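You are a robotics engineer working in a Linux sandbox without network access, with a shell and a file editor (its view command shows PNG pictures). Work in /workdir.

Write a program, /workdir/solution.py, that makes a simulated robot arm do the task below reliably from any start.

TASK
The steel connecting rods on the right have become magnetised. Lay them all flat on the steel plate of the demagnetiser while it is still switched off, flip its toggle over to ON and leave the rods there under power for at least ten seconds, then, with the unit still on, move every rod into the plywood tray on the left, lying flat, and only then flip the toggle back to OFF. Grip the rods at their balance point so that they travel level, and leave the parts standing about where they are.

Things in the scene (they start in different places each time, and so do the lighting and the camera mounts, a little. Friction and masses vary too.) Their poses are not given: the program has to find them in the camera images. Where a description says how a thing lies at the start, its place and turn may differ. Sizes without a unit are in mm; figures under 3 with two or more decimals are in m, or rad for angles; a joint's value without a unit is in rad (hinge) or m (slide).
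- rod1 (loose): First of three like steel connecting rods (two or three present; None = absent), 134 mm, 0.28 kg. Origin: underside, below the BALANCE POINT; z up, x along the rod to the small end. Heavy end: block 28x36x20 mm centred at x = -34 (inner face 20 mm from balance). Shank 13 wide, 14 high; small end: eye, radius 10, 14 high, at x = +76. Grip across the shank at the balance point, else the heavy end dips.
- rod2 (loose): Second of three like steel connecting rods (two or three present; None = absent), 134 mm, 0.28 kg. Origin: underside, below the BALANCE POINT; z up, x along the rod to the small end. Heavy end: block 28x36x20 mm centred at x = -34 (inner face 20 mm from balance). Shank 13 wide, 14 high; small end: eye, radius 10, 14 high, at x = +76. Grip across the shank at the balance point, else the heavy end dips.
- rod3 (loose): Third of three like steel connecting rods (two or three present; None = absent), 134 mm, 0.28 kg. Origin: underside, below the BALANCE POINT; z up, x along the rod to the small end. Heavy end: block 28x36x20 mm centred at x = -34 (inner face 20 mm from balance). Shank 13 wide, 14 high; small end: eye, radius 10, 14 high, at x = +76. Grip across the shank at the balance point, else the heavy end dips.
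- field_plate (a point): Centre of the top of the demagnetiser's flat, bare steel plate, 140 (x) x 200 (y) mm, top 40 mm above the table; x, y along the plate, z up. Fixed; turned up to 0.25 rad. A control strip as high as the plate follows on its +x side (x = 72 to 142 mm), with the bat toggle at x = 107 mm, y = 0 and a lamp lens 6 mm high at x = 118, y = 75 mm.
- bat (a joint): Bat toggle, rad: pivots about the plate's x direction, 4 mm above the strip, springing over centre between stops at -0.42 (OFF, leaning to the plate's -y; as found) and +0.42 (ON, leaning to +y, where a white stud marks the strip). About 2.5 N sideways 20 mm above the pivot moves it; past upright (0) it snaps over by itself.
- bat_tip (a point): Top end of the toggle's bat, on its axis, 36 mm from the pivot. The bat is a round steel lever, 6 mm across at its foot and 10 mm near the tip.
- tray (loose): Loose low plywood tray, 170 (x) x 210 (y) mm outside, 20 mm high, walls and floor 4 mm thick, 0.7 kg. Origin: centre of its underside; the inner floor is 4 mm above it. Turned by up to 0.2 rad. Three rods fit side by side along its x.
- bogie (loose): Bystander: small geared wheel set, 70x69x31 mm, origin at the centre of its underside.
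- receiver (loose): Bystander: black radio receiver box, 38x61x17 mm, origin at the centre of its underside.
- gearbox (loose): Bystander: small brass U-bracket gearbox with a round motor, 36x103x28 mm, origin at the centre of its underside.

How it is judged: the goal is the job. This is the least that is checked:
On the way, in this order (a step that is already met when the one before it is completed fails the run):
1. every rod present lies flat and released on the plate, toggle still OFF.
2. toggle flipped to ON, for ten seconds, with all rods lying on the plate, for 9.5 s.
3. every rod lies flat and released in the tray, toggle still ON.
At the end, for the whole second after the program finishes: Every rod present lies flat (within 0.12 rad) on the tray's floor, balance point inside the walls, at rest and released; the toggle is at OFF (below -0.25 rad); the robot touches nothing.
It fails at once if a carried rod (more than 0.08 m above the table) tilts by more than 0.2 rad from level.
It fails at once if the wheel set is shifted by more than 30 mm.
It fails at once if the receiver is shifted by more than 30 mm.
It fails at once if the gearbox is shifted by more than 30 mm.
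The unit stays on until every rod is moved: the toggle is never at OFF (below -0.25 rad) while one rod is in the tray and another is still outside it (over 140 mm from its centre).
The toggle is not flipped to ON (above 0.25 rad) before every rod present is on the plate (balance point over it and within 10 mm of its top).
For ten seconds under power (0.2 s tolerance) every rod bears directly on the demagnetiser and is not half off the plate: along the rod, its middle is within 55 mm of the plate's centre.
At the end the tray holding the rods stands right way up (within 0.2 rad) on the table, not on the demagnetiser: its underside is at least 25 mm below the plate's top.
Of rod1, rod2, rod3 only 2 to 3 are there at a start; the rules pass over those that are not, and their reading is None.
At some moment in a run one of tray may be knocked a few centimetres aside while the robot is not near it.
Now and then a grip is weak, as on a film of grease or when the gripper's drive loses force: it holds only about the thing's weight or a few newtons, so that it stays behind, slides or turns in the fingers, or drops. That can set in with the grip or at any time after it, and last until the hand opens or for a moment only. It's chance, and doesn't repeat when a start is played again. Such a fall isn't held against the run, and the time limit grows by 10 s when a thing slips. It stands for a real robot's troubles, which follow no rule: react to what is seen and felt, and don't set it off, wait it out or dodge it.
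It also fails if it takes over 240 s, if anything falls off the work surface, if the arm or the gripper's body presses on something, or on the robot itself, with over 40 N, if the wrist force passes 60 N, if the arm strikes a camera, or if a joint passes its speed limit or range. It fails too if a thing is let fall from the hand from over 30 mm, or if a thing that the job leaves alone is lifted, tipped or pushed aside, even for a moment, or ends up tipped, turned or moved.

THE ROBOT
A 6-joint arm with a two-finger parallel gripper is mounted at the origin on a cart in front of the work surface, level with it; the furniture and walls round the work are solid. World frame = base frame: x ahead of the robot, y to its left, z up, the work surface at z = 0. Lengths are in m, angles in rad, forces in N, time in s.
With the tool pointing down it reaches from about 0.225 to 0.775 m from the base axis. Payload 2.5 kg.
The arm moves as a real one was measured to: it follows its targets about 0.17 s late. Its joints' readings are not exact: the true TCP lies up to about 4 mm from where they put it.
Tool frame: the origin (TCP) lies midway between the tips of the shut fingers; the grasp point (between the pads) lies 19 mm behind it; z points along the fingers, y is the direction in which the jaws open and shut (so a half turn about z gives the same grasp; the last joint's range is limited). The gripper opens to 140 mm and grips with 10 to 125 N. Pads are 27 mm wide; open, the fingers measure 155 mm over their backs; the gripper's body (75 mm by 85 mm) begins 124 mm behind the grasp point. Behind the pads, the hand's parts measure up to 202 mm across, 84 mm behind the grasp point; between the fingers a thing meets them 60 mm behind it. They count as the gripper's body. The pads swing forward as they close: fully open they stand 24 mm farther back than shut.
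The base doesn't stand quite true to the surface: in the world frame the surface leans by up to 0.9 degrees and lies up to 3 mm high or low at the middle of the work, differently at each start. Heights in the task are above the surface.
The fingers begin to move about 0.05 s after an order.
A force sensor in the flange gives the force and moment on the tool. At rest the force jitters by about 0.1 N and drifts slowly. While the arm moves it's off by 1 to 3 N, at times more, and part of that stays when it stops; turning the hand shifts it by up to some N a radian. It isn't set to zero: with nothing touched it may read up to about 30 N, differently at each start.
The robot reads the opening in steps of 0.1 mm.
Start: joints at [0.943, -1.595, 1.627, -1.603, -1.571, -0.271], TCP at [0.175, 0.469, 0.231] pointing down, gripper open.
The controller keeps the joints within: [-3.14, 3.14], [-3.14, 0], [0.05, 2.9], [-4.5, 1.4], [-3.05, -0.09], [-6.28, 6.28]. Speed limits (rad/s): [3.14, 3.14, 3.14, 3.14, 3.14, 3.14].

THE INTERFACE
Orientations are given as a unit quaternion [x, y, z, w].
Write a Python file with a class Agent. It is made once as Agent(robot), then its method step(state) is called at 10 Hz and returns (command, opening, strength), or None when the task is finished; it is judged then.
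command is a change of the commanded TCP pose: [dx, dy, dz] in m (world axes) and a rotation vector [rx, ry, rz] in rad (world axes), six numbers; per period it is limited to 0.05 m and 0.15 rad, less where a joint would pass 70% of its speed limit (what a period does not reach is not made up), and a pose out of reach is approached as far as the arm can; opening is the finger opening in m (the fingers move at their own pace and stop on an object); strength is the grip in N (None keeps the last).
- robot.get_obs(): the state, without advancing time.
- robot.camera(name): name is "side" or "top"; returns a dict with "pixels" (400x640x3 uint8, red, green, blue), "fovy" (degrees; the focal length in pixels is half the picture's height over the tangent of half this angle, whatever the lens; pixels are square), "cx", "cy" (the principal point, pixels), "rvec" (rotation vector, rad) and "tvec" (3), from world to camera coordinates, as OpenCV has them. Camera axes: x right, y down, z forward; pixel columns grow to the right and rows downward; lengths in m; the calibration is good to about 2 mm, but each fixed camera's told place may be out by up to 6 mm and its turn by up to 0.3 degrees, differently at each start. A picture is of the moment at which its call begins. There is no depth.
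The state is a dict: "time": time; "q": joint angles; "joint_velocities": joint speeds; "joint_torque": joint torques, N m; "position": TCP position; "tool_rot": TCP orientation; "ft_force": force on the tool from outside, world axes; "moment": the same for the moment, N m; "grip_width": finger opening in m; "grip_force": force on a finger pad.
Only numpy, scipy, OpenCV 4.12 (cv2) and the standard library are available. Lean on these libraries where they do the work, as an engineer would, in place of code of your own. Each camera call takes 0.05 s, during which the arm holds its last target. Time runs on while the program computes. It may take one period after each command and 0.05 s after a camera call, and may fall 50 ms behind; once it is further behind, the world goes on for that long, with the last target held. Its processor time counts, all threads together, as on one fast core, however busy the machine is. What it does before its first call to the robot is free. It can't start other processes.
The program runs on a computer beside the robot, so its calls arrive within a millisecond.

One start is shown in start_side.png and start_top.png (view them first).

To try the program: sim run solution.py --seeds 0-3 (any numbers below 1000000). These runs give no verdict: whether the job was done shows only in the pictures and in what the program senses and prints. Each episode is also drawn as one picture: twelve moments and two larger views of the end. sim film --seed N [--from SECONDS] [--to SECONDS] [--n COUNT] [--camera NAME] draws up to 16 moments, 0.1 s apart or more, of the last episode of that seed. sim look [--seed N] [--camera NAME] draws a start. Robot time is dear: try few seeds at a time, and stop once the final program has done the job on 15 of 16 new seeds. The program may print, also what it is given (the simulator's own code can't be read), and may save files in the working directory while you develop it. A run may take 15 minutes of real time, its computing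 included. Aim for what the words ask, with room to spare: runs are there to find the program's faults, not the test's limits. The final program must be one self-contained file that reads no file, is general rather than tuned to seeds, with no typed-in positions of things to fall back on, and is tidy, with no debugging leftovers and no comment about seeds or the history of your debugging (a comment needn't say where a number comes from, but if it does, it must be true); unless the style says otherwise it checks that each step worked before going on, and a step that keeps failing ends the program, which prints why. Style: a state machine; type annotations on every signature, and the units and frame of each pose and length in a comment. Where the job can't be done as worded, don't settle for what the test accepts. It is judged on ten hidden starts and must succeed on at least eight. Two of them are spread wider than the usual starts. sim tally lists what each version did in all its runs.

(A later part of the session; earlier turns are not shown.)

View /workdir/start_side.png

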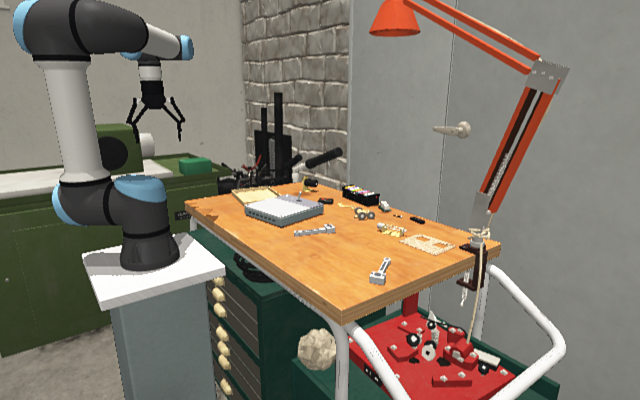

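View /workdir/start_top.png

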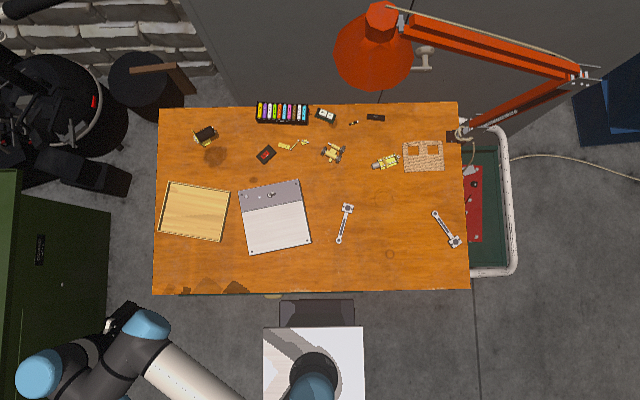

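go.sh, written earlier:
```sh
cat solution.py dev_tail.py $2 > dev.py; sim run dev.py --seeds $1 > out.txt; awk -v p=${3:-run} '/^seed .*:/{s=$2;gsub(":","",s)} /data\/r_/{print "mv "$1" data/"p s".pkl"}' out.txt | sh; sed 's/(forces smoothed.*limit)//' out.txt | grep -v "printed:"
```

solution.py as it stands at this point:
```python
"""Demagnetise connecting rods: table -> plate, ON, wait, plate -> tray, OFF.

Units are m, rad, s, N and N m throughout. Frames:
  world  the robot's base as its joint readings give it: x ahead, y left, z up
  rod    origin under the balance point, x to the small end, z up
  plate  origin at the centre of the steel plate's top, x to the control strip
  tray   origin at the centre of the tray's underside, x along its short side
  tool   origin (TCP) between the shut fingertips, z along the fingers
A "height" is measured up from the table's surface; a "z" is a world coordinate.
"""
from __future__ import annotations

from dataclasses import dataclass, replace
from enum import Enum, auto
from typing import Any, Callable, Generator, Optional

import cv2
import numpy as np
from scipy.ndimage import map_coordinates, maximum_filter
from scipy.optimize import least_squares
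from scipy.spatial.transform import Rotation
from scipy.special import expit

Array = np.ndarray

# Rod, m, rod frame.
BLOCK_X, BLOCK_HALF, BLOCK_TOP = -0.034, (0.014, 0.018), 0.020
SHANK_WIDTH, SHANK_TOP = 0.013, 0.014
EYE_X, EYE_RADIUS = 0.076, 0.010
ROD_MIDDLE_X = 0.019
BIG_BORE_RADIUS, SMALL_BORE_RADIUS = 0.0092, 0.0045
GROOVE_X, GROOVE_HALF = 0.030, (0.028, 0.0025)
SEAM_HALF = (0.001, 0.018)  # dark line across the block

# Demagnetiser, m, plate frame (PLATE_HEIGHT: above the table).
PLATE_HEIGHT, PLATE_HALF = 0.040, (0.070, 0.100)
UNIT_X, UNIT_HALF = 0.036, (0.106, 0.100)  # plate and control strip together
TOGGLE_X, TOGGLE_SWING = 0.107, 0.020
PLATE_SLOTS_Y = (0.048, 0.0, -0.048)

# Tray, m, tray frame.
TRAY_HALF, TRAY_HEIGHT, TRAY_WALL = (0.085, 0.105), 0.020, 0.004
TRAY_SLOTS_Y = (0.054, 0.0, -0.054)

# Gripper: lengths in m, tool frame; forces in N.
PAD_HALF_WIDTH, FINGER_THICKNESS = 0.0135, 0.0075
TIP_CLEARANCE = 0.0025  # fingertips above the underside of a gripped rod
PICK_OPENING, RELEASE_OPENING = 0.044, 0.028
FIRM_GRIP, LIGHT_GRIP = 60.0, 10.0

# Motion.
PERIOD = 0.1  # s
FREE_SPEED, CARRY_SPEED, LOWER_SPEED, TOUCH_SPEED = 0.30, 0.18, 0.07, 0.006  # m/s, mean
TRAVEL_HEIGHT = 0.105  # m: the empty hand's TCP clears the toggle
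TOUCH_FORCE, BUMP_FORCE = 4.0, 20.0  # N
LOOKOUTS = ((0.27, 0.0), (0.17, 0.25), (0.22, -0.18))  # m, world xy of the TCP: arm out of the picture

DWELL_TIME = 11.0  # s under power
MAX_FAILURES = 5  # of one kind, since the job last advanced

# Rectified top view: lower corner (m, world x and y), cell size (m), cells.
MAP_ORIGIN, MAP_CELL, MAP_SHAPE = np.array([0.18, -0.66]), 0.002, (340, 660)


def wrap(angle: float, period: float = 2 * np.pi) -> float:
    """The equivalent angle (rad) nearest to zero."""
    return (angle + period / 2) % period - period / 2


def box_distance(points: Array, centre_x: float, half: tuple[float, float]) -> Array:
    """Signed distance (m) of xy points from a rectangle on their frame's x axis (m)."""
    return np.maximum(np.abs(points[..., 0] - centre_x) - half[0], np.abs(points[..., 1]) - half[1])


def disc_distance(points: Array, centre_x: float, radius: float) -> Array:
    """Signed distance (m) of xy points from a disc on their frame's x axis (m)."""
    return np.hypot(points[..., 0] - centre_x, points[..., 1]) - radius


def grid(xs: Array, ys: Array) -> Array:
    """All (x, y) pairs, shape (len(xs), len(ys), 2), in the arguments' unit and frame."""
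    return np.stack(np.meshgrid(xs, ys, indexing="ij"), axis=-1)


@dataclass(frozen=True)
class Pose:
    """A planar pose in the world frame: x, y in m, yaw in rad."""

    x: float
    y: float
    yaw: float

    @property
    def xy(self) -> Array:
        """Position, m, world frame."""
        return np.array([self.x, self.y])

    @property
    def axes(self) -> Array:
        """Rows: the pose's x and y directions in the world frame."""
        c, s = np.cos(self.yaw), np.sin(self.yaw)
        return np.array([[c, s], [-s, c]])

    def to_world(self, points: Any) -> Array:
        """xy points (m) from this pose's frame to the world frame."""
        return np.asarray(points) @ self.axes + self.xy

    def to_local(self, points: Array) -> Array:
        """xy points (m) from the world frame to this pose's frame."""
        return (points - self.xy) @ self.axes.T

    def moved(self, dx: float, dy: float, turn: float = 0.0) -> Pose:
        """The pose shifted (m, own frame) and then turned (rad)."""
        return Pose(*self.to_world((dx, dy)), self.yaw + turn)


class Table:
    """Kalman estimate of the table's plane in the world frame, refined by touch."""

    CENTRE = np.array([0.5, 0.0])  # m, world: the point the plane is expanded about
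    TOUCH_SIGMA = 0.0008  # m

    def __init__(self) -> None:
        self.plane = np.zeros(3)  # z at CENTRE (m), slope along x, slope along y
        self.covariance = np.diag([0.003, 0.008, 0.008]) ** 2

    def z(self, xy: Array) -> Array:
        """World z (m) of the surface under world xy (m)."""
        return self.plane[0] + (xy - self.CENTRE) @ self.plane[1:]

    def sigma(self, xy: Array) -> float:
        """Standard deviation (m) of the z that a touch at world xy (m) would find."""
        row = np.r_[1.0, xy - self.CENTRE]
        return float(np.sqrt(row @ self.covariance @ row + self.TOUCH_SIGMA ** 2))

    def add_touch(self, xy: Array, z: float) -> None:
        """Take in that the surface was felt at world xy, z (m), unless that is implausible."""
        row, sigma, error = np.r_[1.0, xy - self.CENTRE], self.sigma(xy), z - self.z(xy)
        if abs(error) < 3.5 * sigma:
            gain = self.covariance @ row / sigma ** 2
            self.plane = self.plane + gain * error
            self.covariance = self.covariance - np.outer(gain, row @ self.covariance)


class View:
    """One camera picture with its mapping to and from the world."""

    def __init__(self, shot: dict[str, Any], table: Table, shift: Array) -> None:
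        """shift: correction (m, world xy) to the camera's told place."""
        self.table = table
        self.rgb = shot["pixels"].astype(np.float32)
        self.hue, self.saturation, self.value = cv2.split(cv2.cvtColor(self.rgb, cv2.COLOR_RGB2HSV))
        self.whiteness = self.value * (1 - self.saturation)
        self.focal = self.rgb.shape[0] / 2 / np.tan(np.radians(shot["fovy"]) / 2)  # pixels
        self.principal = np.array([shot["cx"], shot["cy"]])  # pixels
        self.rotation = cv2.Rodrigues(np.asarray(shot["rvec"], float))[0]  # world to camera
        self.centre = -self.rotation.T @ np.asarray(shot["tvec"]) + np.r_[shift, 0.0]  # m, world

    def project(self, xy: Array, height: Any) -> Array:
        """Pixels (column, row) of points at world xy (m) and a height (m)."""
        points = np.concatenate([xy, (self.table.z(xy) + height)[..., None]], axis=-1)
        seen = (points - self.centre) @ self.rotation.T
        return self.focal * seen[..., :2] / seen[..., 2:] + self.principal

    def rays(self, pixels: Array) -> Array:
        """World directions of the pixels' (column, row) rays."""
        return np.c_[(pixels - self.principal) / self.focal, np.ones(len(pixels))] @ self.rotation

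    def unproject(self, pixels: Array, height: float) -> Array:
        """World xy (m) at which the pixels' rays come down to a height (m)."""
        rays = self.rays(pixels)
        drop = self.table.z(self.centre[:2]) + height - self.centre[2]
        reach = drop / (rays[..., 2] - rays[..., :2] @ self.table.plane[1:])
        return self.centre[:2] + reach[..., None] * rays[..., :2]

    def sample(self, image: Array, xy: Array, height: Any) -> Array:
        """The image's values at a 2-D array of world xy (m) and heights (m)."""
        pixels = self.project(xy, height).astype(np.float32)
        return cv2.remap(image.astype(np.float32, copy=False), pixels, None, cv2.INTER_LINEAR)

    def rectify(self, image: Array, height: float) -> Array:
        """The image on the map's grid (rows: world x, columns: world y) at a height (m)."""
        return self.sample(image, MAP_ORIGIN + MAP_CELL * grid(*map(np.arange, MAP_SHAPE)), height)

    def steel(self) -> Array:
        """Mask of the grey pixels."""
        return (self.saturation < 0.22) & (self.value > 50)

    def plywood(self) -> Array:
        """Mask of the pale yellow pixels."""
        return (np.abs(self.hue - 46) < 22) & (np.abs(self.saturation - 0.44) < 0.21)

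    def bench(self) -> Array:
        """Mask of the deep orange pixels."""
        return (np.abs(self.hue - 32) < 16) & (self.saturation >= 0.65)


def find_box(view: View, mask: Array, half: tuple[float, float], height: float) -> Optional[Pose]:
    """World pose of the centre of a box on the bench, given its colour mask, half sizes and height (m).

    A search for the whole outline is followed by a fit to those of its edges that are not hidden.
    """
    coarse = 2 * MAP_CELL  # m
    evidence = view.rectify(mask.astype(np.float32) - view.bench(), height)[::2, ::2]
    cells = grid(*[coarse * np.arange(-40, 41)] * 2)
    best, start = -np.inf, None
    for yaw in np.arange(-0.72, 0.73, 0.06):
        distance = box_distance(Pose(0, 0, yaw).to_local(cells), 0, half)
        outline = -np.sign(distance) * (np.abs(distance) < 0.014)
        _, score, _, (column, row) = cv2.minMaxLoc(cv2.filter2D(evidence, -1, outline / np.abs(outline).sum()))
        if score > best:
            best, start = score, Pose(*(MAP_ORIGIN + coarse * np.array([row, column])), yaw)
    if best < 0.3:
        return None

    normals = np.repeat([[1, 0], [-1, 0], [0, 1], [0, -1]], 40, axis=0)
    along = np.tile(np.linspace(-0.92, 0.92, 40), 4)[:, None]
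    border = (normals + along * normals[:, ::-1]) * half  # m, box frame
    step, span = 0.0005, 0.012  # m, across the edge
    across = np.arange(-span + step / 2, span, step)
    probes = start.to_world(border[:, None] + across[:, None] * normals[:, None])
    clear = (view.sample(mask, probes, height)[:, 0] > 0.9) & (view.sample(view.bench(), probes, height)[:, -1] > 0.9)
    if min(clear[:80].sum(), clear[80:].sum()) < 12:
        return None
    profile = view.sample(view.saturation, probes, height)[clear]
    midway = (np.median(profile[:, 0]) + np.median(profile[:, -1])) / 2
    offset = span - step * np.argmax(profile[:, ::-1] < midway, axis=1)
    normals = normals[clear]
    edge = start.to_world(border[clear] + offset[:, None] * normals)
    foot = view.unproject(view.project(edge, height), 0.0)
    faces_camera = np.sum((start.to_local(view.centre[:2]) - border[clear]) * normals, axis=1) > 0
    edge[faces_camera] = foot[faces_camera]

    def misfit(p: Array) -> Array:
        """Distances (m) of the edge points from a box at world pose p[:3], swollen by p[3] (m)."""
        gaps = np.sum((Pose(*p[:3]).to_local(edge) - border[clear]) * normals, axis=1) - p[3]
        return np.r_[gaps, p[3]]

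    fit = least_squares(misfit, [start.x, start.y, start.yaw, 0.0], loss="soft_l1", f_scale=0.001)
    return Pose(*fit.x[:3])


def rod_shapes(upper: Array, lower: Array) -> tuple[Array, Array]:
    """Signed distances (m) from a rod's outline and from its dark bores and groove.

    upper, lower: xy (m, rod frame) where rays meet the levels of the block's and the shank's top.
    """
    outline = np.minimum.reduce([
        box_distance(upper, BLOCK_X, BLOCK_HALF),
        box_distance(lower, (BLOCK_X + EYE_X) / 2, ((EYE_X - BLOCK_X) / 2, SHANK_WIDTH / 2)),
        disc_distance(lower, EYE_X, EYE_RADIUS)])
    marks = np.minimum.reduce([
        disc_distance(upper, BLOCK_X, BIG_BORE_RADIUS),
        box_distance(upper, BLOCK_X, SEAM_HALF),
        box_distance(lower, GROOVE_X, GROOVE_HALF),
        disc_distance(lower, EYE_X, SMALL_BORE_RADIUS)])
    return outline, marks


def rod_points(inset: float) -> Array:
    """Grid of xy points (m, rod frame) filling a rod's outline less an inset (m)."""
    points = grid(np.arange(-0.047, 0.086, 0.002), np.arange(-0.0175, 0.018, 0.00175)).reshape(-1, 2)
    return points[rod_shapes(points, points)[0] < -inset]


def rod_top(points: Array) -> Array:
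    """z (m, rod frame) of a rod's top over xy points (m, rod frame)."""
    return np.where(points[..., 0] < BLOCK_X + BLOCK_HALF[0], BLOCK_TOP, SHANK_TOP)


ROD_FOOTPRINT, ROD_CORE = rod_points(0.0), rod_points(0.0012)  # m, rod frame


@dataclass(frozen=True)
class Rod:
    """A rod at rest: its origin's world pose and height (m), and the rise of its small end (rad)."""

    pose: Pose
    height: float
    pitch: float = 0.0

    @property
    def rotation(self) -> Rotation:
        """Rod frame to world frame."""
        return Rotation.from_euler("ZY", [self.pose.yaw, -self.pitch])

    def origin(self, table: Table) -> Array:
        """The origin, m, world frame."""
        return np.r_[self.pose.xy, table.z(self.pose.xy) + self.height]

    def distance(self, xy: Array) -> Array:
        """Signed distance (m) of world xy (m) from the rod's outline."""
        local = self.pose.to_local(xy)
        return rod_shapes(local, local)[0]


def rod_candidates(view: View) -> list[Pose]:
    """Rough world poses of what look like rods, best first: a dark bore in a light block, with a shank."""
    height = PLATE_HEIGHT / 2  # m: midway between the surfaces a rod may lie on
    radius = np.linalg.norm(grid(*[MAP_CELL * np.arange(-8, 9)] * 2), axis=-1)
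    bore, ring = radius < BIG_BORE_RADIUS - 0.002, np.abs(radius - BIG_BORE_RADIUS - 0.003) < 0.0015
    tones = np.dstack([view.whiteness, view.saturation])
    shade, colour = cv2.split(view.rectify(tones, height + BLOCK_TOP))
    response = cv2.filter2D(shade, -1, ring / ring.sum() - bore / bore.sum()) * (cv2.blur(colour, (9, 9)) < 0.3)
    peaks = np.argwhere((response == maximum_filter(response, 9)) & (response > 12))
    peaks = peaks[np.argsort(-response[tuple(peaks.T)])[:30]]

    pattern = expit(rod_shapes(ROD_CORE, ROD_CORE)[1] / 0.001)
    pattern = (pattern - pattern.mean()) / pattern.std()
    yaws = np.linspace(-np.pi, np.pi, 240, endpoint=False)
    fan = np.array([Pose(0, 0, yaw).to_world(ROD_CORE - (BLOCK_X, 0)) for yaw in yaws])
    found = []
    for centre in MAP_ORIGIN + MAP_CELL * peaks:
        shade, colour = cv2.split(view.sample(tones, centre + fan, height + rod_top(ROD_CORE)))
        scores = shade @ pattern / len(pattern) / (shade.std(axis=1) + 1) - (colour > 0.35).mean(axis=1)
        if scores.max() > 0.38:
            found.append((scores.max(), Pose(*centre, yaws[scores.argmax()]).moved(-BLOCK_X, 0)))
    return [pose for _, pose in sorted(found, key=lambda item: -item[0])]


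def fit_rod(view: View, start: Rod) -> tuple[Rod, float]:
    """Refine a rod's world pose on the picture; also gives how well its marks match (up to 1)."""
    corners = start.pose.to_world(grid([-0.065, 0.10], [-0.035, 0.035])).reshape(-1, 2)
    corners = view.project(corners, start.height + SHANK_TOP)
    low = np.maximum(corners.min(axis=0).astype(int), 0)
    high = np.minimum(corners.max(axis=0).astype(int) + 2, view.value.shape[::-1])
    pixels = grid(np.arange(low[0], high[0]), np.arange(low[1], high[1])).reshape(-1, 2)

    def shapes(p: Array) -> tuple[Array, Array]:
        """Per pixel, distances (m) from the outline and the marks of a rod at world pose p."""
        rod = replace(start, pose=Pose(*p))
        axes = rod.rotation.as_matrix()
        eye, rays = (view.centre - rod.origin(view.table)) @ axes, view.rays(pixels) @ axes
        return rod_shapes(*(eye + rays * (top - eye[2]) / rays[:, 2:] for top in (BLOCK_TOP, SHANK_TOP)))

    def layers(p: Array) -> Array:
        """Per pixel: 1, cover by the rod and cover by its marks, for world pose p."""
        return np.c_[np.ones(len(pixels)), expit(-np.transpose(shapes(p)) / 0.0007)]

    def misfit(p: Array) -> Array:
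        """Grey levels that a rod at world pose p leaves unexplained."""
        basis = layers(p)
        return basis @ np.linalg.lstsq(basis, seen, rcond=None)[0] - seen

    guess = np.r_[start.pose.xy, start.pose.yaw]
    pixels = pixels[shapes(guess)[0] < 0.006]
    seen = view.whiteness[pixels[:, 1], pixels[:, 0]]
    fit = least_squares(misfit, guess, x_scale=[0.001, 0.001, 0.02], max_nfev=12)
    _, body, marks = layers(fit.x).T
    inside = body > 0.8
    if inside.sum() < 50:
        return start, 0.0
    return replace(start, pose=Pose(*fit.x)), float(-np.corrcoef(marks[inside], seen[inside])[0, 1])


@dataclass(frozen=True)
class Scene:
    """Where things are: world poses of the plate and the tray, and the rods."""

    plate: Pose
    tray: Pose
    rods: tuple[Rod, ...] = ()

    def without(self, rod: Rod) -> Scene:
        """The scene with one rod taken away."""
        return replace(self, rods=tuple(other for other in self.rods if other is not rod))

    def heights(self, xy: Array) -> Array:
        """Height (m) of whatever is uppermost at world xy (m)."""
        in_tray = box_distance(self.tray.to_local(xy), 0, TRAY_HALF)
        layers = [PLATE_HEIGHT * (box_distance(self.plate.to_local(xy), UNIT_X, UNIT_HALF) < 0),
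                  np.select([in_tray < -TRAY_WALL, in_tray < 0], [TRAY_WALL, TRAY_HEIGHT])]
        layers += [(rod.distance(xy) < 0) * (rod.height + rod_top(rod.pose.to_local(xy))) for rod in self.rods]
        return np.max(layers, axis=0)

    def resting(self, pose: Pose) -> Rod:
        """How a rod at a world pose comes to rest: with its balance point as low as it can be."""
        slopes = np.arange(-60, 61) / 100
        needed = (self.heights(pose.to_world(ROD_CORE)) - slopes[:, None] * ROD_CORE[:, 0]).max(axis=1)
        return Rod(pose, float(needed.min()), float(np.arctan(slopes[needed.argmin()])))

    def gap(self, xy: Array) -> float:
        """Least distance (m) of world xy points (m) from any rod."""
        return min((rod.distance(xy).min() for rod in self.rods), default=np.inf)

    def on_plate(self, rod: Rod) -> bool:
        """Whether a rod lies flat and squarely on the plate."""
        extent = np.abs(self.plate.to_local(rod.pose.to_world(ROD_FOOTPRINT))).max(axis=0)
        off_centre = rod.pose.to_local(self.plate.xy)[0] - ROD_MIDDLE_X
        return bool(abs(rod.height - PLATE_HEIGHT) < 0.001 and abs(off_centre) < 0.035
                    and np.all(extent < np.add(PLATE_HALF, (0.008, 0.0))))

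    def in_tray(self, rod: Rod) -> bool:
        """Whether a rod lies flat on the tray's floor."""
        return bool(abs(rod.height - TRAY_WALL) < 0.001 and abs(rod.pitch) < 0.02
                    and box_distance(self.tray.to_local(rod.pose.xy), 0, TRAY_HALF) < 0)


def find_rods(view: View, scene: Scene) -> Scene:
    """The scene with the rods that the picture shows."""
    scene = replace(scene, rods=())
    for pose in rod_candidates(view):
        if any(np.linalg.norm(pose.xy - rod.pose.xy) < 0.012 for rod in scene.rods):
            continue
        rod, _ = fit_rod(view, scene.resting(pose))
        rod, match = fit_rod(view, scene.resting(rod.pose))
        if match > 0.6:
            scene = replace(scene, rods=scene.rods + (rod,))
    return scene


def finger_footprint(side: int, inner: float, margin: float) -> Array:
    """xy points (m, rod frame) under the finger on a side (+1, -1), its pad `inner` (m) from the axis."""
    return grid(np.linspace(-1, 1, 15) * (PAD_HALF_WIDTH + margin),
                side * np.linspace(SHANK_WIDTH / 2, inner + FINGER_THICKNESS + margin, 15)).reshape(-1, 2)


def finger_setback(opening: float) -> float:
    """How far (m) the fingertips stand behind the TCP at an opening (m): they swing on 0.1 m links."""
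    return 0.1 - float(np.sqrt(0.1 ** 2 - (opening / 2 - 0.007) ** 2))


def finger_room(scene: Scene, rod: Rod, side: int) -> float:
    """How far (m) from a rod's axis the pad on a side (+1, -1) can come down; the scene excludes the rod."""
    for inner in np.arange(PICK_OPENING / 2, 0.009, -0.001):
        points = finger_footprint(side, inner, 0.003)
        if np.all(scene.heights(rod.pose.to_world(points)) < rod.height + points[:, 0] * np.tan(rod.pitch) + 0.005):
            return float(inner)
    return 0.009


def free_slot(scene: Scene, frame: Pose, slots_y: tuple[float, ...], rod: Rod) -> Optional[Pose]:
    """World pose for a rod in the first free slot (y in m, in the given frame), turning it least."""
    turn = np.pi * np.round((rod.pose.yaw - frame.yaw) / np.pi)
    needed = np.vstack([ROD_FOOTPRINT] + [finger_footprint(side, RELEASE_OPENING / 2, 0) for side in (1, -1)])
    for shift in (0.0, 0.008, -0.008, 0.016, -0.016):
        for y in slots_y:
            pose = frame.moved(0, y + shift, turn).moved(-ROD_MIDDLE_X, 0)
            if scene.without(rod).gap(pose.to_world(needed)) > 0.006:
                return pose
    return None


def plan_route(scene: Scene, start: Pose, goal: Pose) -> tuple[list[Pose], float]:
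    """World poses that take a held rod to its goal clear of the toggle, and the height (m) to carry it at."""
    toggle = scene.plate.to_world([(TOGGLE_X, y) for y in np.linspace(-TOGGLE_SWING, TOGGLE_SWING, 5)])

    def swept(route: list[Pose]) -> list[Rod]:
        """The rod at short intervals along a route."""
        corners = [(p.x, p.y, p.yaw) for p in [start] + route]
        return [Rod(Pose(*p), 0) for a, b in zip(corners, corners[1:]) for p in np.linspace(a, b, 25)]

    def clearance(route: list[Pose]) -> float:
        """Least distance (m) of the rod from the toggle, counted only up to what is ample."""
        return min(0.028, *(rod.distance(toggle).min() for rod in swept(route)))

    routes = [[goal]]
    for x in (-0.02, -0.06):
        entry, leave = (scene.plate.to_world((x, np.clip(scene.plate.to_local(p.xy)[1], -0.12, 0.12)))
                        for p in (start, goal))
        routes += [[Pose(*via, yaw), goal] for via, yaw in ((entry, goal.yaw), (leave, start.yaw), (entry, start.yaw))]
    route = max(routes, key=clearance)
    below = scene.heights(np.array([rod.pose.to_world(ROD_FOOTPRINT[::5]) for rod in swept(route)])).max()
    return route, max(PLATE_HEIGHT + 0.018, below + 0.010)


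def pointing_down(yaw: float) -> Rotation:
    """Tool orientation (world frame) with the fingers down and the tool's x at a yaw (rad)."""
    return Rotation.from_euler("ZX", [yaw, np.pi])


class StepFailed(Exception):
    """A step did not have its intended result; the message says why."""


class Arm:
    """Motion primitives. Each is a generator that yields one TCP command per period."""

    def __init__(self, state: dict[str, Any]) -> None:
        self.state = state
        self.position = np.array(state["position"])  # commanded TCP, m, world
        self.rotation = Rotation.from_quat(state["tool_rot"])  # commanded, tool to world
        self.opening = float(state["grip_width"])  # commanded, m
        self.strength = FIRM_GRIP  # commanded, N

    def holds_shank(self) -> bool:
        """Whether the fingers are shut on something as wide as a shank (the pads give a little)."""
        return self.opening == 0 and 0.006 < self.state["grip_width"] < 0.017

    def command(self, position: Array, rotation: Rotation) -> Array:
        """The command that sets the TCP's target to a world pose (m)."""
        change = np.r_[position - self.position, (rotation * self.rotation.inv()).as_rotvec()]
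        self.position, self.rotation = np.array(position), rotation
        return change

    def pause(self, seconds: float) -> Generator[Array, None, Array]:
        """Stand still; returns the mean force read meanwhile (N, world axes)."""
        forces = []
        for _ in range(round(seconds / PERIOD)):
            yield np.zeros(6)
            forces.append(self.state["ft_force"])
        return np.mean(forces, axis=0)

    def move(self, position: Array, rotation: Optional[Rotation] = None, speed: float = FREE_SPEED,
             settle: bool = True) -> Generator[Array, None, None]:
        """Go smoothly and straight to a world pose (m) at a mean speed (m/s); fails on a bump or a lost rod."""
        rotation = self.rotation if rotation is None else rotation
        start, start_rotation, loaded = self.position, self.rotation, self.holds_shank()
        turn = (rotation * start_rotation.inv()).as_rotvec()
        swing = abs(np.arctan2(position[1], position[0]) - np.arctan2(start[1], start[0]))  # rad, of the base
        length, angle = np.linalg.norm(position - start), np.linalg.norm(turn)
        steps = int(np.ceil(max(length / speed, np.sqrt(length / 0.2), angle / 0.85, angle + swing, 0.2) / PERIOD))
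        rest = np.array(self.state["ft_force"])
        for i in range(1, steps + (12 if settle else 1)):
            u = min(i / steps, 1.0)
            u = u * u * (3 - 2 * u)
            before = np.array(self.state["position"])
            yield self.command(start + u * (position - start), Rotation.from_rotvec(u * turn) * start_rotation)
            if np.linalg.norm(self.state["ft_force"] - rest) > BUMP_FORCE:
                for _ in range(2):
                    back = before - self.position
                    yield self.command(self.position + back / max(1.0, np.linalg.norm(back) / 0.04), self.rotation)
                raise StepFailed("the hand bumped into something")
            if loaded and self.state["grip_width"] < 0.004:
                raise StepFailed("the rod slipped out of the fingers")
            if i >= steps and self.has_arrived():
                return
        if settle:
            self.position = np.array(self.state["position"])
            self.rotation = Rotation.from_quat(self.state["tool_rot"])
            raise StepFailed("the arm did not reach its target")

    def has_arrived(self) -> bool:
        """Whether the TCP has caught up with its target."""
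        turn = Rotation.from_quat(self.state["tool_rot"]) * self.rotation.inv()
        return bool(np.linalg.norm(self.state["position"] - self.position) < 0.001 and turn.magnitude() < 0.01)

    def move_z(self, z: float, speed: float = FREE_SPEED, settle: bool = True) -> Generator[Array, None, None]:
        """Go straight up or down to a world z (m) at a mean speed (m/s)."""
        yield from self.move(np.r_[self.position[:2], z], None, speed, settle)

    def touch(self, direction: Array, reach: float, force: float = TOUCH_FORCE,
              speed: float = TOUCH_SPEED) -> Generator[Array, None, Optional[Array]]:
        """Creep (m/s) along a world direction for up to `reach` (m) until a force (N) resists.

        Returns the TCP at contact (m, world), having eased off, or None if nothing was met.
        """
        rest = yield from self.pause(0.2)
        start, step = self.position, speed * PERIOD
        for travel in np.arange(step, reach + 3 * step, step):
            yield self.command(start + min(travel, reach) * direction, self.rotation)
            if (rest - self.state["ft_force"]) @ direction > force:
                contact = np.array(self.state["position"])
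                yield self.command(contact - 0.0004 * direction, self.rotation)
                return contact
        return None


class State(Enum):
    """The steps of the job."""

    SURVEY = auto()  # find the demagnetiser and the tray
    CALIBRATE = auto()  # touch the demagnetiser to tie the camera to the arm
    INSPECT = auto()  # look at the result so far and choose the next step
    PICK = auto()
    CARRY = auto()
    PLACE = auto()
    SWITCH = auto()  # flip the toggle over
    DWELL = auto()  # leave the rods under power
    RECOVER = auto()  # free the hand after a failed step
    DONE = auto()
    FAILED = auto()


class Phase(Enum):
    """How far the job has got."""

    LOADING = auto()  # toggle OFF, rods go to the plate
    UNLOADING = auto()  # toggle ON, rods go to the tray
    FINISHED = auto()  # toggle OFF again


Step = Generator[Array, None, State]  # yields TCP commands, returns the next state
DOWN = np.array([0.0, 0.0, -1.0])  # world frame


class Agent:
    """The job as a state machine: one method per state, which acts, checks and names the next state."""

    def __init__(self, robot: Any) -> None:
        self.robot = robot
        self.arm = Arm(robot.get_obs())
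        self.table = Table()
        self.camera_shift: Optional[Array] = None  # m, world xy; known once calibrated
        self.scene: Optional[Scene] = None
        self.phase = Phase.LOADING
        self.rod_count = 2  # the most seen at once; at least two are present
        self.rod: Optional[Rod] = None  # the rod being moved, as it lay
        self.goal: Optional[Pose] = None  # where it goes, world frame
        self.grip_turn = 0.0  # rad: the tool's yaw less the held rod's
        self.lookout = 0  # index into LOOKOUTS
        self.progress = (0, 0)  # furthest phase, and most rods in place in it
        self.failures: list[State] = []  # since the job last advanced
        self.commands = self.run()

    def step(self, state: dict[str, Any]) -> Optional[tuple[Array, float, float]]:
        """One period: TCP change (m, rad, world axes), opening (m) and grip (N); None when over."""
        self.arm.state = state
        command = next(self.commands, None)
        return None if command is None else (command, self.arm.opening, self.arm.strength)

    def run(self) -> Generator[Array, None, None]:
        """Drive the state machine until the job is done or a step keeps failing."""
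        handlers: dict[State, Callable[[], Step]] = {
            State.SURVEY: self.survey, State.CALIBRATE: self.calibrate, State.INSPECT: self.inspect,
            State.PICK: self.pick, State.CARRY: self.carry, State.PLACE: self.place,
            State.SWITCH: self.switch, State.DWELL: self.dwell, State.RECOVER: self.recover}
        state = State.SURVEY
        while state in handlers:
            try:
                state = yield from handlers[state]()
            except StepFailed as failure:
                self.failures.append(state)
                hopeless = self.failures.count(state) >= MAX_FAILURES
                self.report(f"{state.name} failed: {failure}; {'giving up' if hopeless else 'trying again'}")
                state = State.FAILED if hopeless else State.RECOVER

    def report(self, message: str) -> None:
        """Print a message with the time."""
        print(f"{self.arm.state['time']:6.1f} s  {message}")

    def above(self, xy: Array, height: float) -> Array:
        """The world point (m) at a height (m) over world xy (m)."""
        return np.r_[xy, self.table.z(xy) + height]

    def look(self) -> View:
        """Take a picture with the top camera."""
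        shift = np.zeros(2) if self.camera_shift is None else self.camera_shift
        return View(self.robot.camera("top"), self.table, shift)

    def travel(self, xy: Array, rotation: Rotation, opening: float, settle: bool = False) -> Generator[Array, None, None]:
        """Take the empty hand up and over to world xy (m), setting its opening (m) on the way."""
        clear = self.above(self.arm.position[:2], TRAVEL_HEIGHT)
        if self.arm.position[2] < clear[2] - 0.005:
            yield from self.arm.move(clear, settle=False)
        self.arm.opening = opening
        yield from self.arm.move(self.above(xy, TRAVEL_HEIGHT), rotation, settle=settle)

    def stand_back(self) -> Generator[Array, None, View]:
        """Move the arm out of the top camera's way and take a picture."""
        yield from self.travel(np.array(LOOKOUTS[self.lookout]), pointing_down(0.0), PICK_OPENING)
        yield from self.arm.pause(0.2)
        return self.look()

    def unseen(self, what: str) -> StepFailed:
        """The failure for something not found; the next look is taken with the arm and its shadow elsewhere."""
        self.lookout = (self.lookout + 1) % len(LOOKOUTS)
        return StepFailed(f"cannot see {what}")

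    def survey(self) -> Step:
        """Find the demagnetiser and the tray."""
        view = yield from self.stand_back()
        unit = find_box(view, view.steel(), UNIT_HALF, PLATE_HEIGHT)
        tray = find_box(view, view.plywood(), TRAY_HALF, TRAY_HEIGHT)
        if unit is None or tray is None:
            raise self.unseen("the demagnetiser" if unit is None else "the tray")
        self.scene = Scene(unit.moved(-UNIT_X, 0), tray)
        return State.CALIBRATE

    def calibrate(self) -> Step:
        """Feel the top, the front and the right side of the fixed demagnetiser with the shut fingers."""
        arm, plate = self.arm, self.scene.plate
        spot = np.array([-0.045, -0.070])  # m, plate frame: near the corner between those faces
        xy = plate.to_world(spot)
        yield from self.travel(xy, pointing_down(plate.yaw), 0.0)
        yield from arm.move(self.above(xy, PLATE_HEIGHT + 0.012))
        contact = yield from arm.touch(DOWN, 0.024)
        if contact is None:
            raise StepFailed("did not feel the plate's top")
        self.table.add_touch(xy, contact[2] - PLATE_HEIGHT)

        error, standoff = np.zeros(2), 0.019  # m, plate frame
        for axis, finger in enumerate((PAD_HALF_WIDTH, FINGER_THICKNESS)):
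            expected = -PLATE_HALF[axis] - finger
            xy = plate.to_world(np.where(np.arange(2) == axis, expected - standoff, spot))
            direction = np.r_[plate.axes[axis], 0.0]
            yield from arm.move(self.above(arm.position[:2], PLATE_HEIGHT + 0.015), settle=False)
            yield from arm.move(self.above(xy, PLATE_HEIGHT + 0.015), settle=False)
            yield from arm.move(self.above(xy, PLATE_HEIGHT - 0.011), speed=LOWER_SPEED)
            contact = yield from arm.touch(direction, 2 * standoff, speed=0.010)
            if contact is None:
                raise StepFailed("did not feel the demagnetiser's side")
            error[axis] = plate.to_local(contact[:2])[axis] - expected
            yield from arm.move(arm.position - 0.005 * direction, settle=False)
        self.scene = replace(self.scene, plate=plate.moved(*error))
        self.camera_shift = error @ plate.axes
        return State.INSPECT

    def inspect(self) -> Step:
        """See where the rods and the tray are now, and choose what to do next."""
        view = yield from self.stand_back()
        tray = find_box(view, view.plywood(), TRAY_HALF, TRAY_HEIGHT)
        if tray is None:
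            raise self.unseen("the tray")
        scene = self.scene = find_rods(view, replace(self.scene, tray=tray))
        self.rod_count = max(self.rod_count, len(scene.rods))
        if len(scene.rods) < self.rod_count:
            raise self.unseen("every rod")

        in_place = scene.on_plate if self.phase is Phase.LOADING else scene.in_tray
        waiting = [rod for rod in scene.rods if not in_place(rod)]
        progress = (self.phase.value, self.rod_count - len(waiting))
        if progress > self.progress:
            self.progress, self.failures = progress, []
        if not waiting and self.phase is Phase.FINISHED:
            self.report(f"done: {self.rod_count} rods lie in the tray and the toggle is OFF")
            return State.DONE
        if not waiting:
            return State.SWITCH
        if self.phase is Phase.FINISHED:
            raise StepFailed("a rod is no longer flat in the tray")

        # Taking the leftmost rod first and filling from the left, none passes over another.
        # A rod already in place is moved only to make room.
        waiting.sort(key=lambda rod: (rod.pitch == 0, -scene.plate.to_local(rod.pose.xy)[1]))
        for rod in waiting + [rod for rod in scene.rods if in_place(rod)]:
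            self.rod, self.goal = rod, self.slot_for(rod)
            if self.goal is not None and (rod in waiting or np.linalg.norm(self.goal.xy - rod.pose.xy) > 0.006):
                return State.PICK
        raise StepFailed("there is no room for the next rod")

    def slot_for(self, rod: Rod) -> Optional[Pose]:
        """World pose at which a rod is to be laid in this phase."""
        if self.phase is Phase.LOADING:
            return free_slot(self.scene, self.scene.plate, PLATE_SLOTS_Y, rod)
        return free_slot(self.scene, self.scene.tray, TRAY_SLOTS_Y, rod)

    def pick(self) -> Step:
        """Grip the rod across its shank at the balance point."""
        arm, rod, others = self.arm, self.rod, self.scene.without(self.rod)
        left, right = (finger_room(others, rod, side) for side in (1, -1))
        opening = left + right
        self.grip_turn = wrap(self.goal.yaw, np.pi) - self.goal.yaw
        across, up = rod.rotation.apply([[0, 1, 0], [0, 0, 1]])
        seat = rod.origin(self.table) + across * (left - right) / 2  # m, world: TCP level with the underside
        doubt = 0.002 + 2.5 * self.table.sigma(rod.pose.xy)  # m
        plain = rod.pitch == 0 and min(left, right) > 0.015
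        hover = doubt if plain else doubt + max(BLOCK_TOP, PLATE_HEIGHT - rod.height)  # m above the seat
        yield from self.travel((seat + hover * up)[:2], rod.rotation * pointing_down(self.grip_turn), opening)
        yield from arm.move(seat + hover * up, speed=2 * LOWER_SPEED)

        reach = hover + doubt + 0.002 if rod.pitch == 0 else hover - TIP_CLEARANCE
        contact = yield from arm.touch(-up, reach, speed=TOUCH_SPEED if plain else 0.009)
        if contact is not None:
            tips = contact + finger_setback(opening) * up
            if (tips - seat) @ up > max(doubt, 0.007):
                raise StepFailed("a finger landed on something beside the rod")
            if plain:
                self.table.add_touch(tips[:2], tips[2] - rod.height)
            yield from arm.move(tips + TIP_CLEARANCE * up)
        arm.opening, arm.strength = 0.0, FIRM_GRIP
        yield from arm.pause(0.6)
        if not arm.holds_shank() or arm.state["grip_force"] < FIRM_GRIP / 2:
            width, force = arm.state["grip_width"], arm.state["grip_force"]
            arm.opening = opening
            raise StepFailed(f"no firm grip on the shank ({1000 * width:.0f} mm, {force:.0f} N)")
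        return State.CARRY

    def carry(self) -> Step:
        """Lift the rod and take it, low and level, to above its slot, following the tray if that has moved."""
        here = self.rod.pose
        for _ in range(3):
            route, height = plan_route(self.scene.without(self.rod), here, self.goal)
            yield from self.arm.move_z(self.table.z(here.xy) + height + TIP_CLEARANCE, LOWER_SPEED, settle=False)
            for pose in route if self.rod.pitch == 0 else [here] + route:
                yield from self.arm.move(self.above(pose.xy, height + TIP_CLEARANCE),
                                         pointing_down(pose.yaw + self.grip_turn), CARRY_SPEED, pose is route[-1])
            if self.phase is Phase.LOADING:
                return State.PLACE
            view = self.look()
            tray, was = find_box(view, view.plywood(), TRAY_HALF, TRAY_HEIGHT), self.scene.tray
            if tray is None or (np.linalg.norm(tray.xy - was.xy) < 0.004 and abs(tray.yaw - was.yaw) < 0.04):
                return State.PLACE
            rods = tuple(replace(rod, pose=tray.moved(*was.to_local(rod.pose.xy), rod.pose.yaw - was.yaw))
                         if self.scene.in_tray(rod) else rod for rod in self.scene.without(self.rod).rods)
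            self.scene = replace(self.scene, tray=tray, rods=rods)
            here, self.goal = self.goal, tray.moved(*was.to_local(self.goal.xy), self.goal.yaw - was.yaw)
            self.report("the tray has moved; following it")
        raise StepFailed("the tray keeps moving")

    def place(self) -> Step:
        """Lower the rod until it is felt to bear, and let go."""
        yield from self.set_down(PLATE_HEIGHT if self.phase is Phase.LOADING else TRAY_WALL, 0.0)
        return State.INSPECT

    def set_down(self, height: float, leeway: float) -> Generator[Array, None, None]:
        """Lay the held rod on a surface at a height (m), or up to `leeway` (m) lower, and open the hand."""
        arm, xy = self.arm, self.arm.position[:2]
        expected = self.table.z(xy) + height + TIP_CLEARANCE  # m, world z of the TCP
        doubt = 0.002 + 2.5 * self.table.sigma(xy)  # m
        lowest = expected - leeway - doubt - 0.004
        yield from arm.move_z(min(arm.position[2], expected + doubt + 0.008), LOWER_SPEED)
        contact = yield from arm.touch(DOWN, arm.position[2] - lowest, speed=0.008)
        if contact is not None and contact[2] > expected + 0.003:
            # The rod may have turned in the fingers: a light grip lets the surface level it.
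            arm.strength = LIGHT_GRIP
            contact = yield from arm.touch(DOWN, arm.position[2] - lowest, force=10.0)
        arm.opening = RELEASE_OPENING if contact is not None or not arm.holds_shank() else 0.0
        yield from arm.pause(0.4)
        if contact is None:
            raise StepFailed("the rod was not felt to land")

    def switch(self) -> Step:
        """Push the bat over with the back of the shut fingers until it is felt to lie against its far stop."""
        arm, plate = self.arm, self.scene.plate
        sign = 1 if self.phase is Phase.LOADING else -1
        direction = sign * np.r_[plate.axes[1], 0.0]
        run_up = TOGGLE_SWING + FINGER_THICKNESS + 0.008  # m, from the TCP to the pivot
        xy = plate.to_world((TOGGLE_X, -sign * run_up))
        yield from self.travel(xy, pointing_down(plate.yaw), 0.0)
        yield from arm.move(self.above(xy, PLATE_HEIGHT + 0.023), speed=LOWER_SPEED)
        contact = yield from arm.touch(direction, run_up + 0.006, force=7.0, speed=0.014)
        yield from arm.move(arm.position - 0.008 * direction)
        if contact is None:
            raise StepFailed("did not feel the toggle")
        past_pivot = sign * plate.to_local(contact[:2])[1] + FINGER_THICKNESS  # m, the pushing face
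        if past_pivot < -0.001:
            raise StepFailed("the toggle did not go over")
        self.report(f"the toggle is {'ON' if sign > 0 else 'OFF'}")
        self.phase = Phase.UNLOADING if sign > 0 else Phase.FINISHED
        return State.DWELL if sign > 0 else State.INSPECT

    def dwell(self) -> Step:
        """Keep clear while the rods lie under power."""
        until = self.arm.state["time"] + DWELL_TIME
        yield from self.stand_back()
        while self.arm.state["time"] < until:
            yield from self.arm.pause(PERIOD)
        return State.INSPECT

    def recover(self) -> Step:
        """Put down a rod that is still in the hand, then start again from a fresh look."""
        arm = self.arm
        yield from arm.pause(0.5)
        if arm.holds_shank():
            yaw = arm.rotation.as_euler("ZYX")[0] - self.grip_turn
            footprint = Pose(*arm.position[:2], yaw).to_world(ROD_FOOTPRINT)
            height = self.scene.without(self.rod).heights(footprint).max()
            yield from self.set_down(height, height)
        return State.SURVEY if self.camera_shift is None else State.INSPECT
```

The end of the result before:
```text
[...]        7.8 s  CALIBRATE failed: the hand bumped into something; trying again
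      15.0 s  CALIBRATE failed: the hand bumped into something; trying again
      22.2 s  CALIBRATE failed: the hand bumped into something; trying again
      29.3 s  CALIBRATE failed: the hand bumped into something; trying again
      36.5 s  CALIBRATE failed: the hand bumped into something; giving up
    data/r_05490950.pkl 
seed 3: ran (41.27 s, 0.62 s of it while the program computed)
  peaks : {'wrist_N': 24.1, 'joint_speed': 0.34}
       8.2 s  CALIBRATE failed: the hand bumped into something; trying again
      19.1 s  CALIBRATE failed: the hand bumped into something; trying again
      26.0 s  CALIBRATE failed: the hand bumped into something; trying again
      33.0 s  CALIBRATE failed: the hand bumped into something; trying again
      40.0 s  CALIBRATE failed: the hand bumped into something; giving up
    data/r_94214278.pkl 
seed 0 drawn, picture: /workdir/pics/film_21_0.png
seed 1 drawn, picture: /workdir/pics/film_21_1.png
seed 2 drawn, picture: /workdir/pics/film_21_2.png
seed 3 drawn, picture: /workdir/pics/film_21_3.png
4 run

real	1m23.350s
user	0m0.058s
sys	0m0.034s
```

```bash
cd /workdir; python3 - <<'E'
s=open('solution.py').read()
s=s.replace("""contact - 0.0004 * direction, self.rotation)
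""","""contact - 0.0006 * direction, self.rotation)
                yield from self.pause(0.2)
""")
open('solution.py','w').write(s)
E
time sh go.sh 0
```

```text
seed 0: ran (126.64 s, 5.04 s of it while the program computed)
  peaks : {'wrist_N': 24.08, 'joint_speed': 0.34}
      66.7 s  the toggle is ON
     122.7 s  the toggle is OFF
     124.7 s  done: 3 rods lie in the tray and the toggle is OFF
    data/r_02551867.pkl shift[-5.6  1.2] z2.7 pi-1.2 pl44.1 err(3.0,-1.0,-0.00)| pi-2.0 pl43.6 err(-0.4,-0.4,-0.01)| pi-2.1 pl43.1 err(1.7,-1.7,-0.00)| face7.5 pi39.8 pl8.1 err(1.7,0.1,-0.00)| pi39.0 pl7.6 err(1.4,-0.0,-0.00)| pi38.9 pl10.1 pl10.1 err(1.4,-0.6,-0.00)| face3.6
seed 0 drawn, picture: /workdir/pics/film_22_0.png
1 run

real	4m13.584s
user	0m0.067s
sys	0m0.025s
```

View /workdir/pics/film_22_0.png

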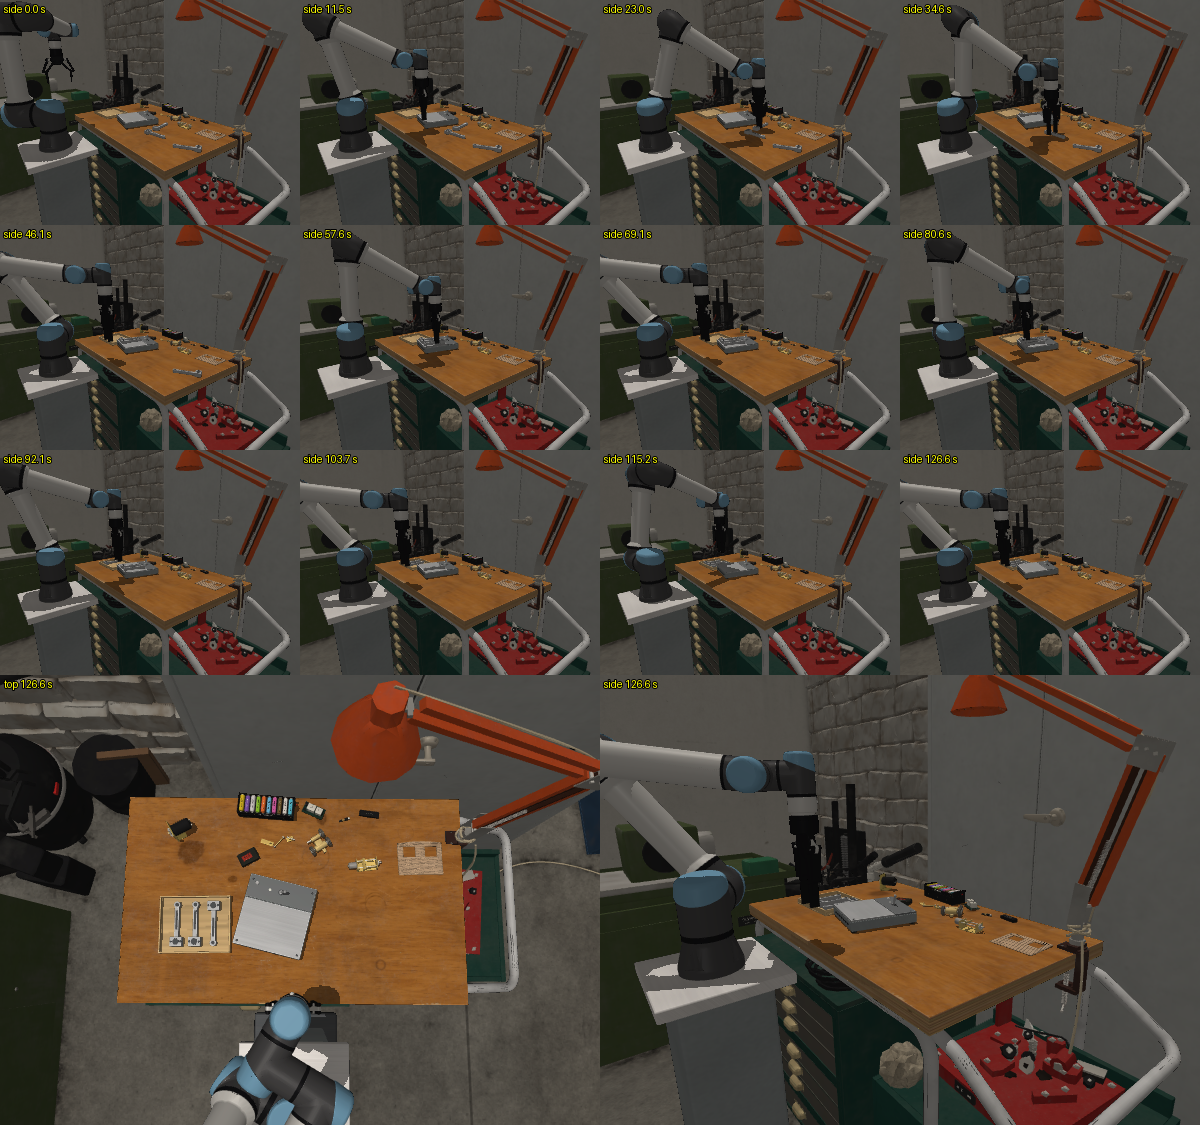

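```bash
cd /workdir; time sh go.sh 1-8
```

```text
seed 1: ran (89.81 s, 4.61 s of it while the program computed)
  peaks : {'wrist_N': 29.11, 'joint_speed': 0.66}
      52.3 s  the toggle is ON
      77.7 s  INSPECT failed: cannot see every rod; trying again
      80.1 s  INSPECT failed: cannot see every rod; trying again
      83.1 s  INSPECT failed: cannot see every rod; trying again
      85.5 s  INSPECT failed: cannot see every rod; trying again
      87.9 s  INSPECT failed: cannot see every rod; giving up
    data/r_96891558.pkl shift[ 3.4 -5.5] z1.5 pi-0.9 pl42.8 err(1.9,-0.6,0.00)| pi-1.9 pl43.0 err(-0.2,-1.3,0.00)| face7.8 pi38.7 pl6.3
seed 2: ran (158.68 s, 5.98 s of it while the program computed)
  peaks : {'wrist_N': 24.97, 'joint_speed': 0.34}
      24.6 s  PICK failed: no firm grip on the shank (12 mm, 9 N); trying again
       rods [[0.445, -0.475, -3.103, 0.0, 0.0, 0.0], [0.437, -0.347, 0.52, 0.0, 0.0, 0.0], [0.406, -0.221, 1.661, 0.0, 0.0, 0.0]]
      34.3 s  PICK failed: no firm grip on the shank (12 mm, 21 N); trying again
       rods [[0.445, -0.475, -3.103, 0.0, 0.0, 0.0], [0.437, -0.347, 0.52, 0.0, 0.0, 0.0], [0.404, -0.222, 1.66, 0.0, 0.0, 0.0]]
      86.2 s  the toggle is ON
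     119.1 s  the tray has moved; following it
     124.1 s  the tray has moved; following it
     154.8 s  the toggle is OFF
     156.8 s  done: 3 rods lie in the tray and the toggle is OFF
    data/r_05490950.pkl shift[-6.3  0.4] z-1.0 pi-2.7 pi-1.4 pi-1.2 pl44.5 err(-0.7,-0.2,-0.00)| pi-1.4 pl43.8 err(2.4,-1.1,0.00)| pi-1.0 pl43.7 err(2.7,-1.4,0.00)| face6.6 pi40.1 pl11.5 pl11.4 err(1.8,0.4,0.00)| pi39.1 pl8.0 err(1.3,0.2,0.00)| pi39.0 pl7.8 err(1.0,-0.3,0.00)| face3.8
seed 3: ran (99.58 s, 5.33 s of it while the program computed)
  peaks : {'wrist_N': 23.7, 'joint_speed': 0.66}
      55.5 s  the toggle is ON
      72.3 s  CARRY failed: the rod slipped out of the fingers; trying again
       rods [[0.469, 0.09, -3.114, 0.04, 0.0, 0.0], [0.468, 0.138, -3.095, 0.04, 0.0, 0.0]]
      87.8 s  INSPECT failed: cannot see every rod; trying again
      90.2 s  INSPECT failed: cannot see every rod; trying again
      93.2 s  INSPECT failed: cannot see every rod; trying again
      95.4 s  INSPECT failed: cannot see every rod; trying again
      97.8 s  INSPECT failed: cannot see every rod; giving up
    data/r_94214278.pkl shift[-1.4  7.2] z-3.7 pi-2.2 pl43.7 err(2.3,-0.1,0.00)| pi0.1 pl44.2 err(0.6,-0.4,-0.02)| face6.3 pi40.4 pi39.2 pl8.0
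seed 4: ran (90.08 s, 4.78 s of it while the program computed)
  peaks : {'wrist_N': 15.86, 'joint_speed': 0.66}
      53.4 s  the toggle is ON
      78.2 s  INSPECT failed: cannot see every rod; trying again
      80.7 s  INSPECT failed: cannot see every rod; trying again
      83.5 s  INSPECT failed: cannot see every rod; trying again
      85.7 s  INSPECT failed: cannot see every rod; trying again
      88.2 s  INSPECT failed: cannot see every rod; giving up
    data/r_70932206.pkl shift[4.5 0.3] z3.7 pi-0.4 pl42.5 err(1.9,-2.0,0.00)| pi-1.3 pl42.4 err(3.9,-2.4,-0.01)| face8.3 pi38.7 pl7.6
seed 5: ran (91.59 s, 4.49 s of it while the program computed)
  peaks : {'wrist_N': 26.44, 'joint_speed': 0.66}
      55.1 s  the toggle is ON
      79.8 s  INSPECT failed: cannot see every rod; trying again
      82.2 s  INSPECT failed: cannot see every rod; trying again
      85.1 s  INSPECT failed: cannot see every rod; trying again
      87.3 s  INSPECT failed: cannot see every rod; trying again
      89.5 s  INSPECT failed: cannot see every rod; giving up
    data/r_13963268.pkl shift[-1.   1.8] z0.1 pi-4.0 pl48.6 pl47.3 err(2.8,-1.4,-0.00)| pi-2.3 pl43.8 err(3.9,-1.9,0.00)| face6.8 pi40.0 pl8.3
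seed 6: ran (88.17 s, 3.67 s of it while the program computed)
  peaks : {'wrist_N': 25.88, 'joint_speed': 0.66}
      51.5 s  the toggle is ON
      76.8 s  INSPECT failed: cannot see every rod; trying again
      79.1 s  INSPECT failed: cannot see every rod; trying again
      82.1 s  INSPECT failed: cannot see every rod; trying again
      84.2 s  INSPECT failed: cannot see every rod; trying again
      86.4 s  INSPECT failed: cannot see every rod; giving up
    data/r_63818804.pkl shift[-2.4  3.8] z3.4 pi-1.7 pl43.0 err(0.8,-0.4,0.00)| pi-0.9 pl43.0 err(-0.6,-0.9,0.01)| face6.8 pi39.3 pl8.2
seed 7: ran (96.34 s, 4.69 s of it while the program computed)
  peaks : {'wrist_N': 22.88, 'joint_speed': 0.66}
      23.4 s  PICK failed: no firm grip on the shank (12 mm, 18 N); trying again
       rods [[0.561, -0.13, -2.57, 0.0, 0.0, 0.0], [0.442, -0.218, 2.714, 0.0, 0.0, 0.0]]
      60.0 s  the toggle is ON
      85.0 s  INSPECT failed: cannot see every rod; trying again
      87.4 s  INSPECT failed: cannot see every rod; trying again
      90.2 s  INSPECT failed: cannot see every rod; trying again
      92.4 s  INSPECT failed: cannot see every rod; trying again
      94.7 s  INSPECT failed: cannot see every rod; giving up
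    data/r_31246881.pkl shift[-3.5  1.3] z1.0 pi-1.0 pi-1.1 pl45.1 err(1.8,-1.1,0.00)| pi-3.2 pl43.9 err(0.2,-1.1,0.01)| face5.6 pi40.4 pl9.1
seed 8: ran (112.52 s, 5.32 s of it while the program computed)
  peaks : {'wrist_N': 23.06, 'joint_speed': 0.66}
      24.9 s  PICK failed: no firm grip on the shank (13 mm, 7 N); trying again
       rods [[0.463, -0.308, 1.366, 0.0, 0.0, 0.0], [0.495, -0.4, 0.604, 0.0, 0.0, 0.0], [0.553, -0.278, 0.631, 0.0, 0.0, 0.0]]
      75.7 s  the toggle is ON
     101.1 s  INSPECT failed: cannot see every rod; trying again
     103.3 s  INSPECT failed: cannot see every rod; trying again
     106.2 s  INSPECT failed: cannot see every rod; trying again
     108.3 s  INSPECT failed: cannot see every rod; trying again
     110.6 s  INSPECT failed: cannot see every rod; giving up
    data/r_07895518.pkl shift[0.3 3.8] z0.4 pi-0.7 pi-1.2 pl42.6 err(2.5,-0.2,0.00)| pi-0.9 pl42.6 err(2.0,-0.6,0.00)| pi-0.8 pl42.7 err(2.6,-0.2,-0.00)| face7.8 pi39.0 pl7.9
seed 1 drawn, picture: /workdir/pics/film_30_1.png
seed 2 drawn, picture: /workdir/pics/film_30_2.png
seed 3 drawn, picture: /workdir/pics/film_30_3.png
seed 4 drawn, picture: /workdir/pics/film_30_4.png
seed 5 drawn, picture: /workdir/pics/film_30_5.png
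seed 6 drawn, picture: /workdir/pics/film_30_6.png
seed 7 drawn, picture: /workdir/pics/film_30_7.png
seed 8 drawn, picture: /workdir/pics/film_30_8.png
8 run

real	8m17.129s
user	0m0.066s
sys	0m0.028s
```

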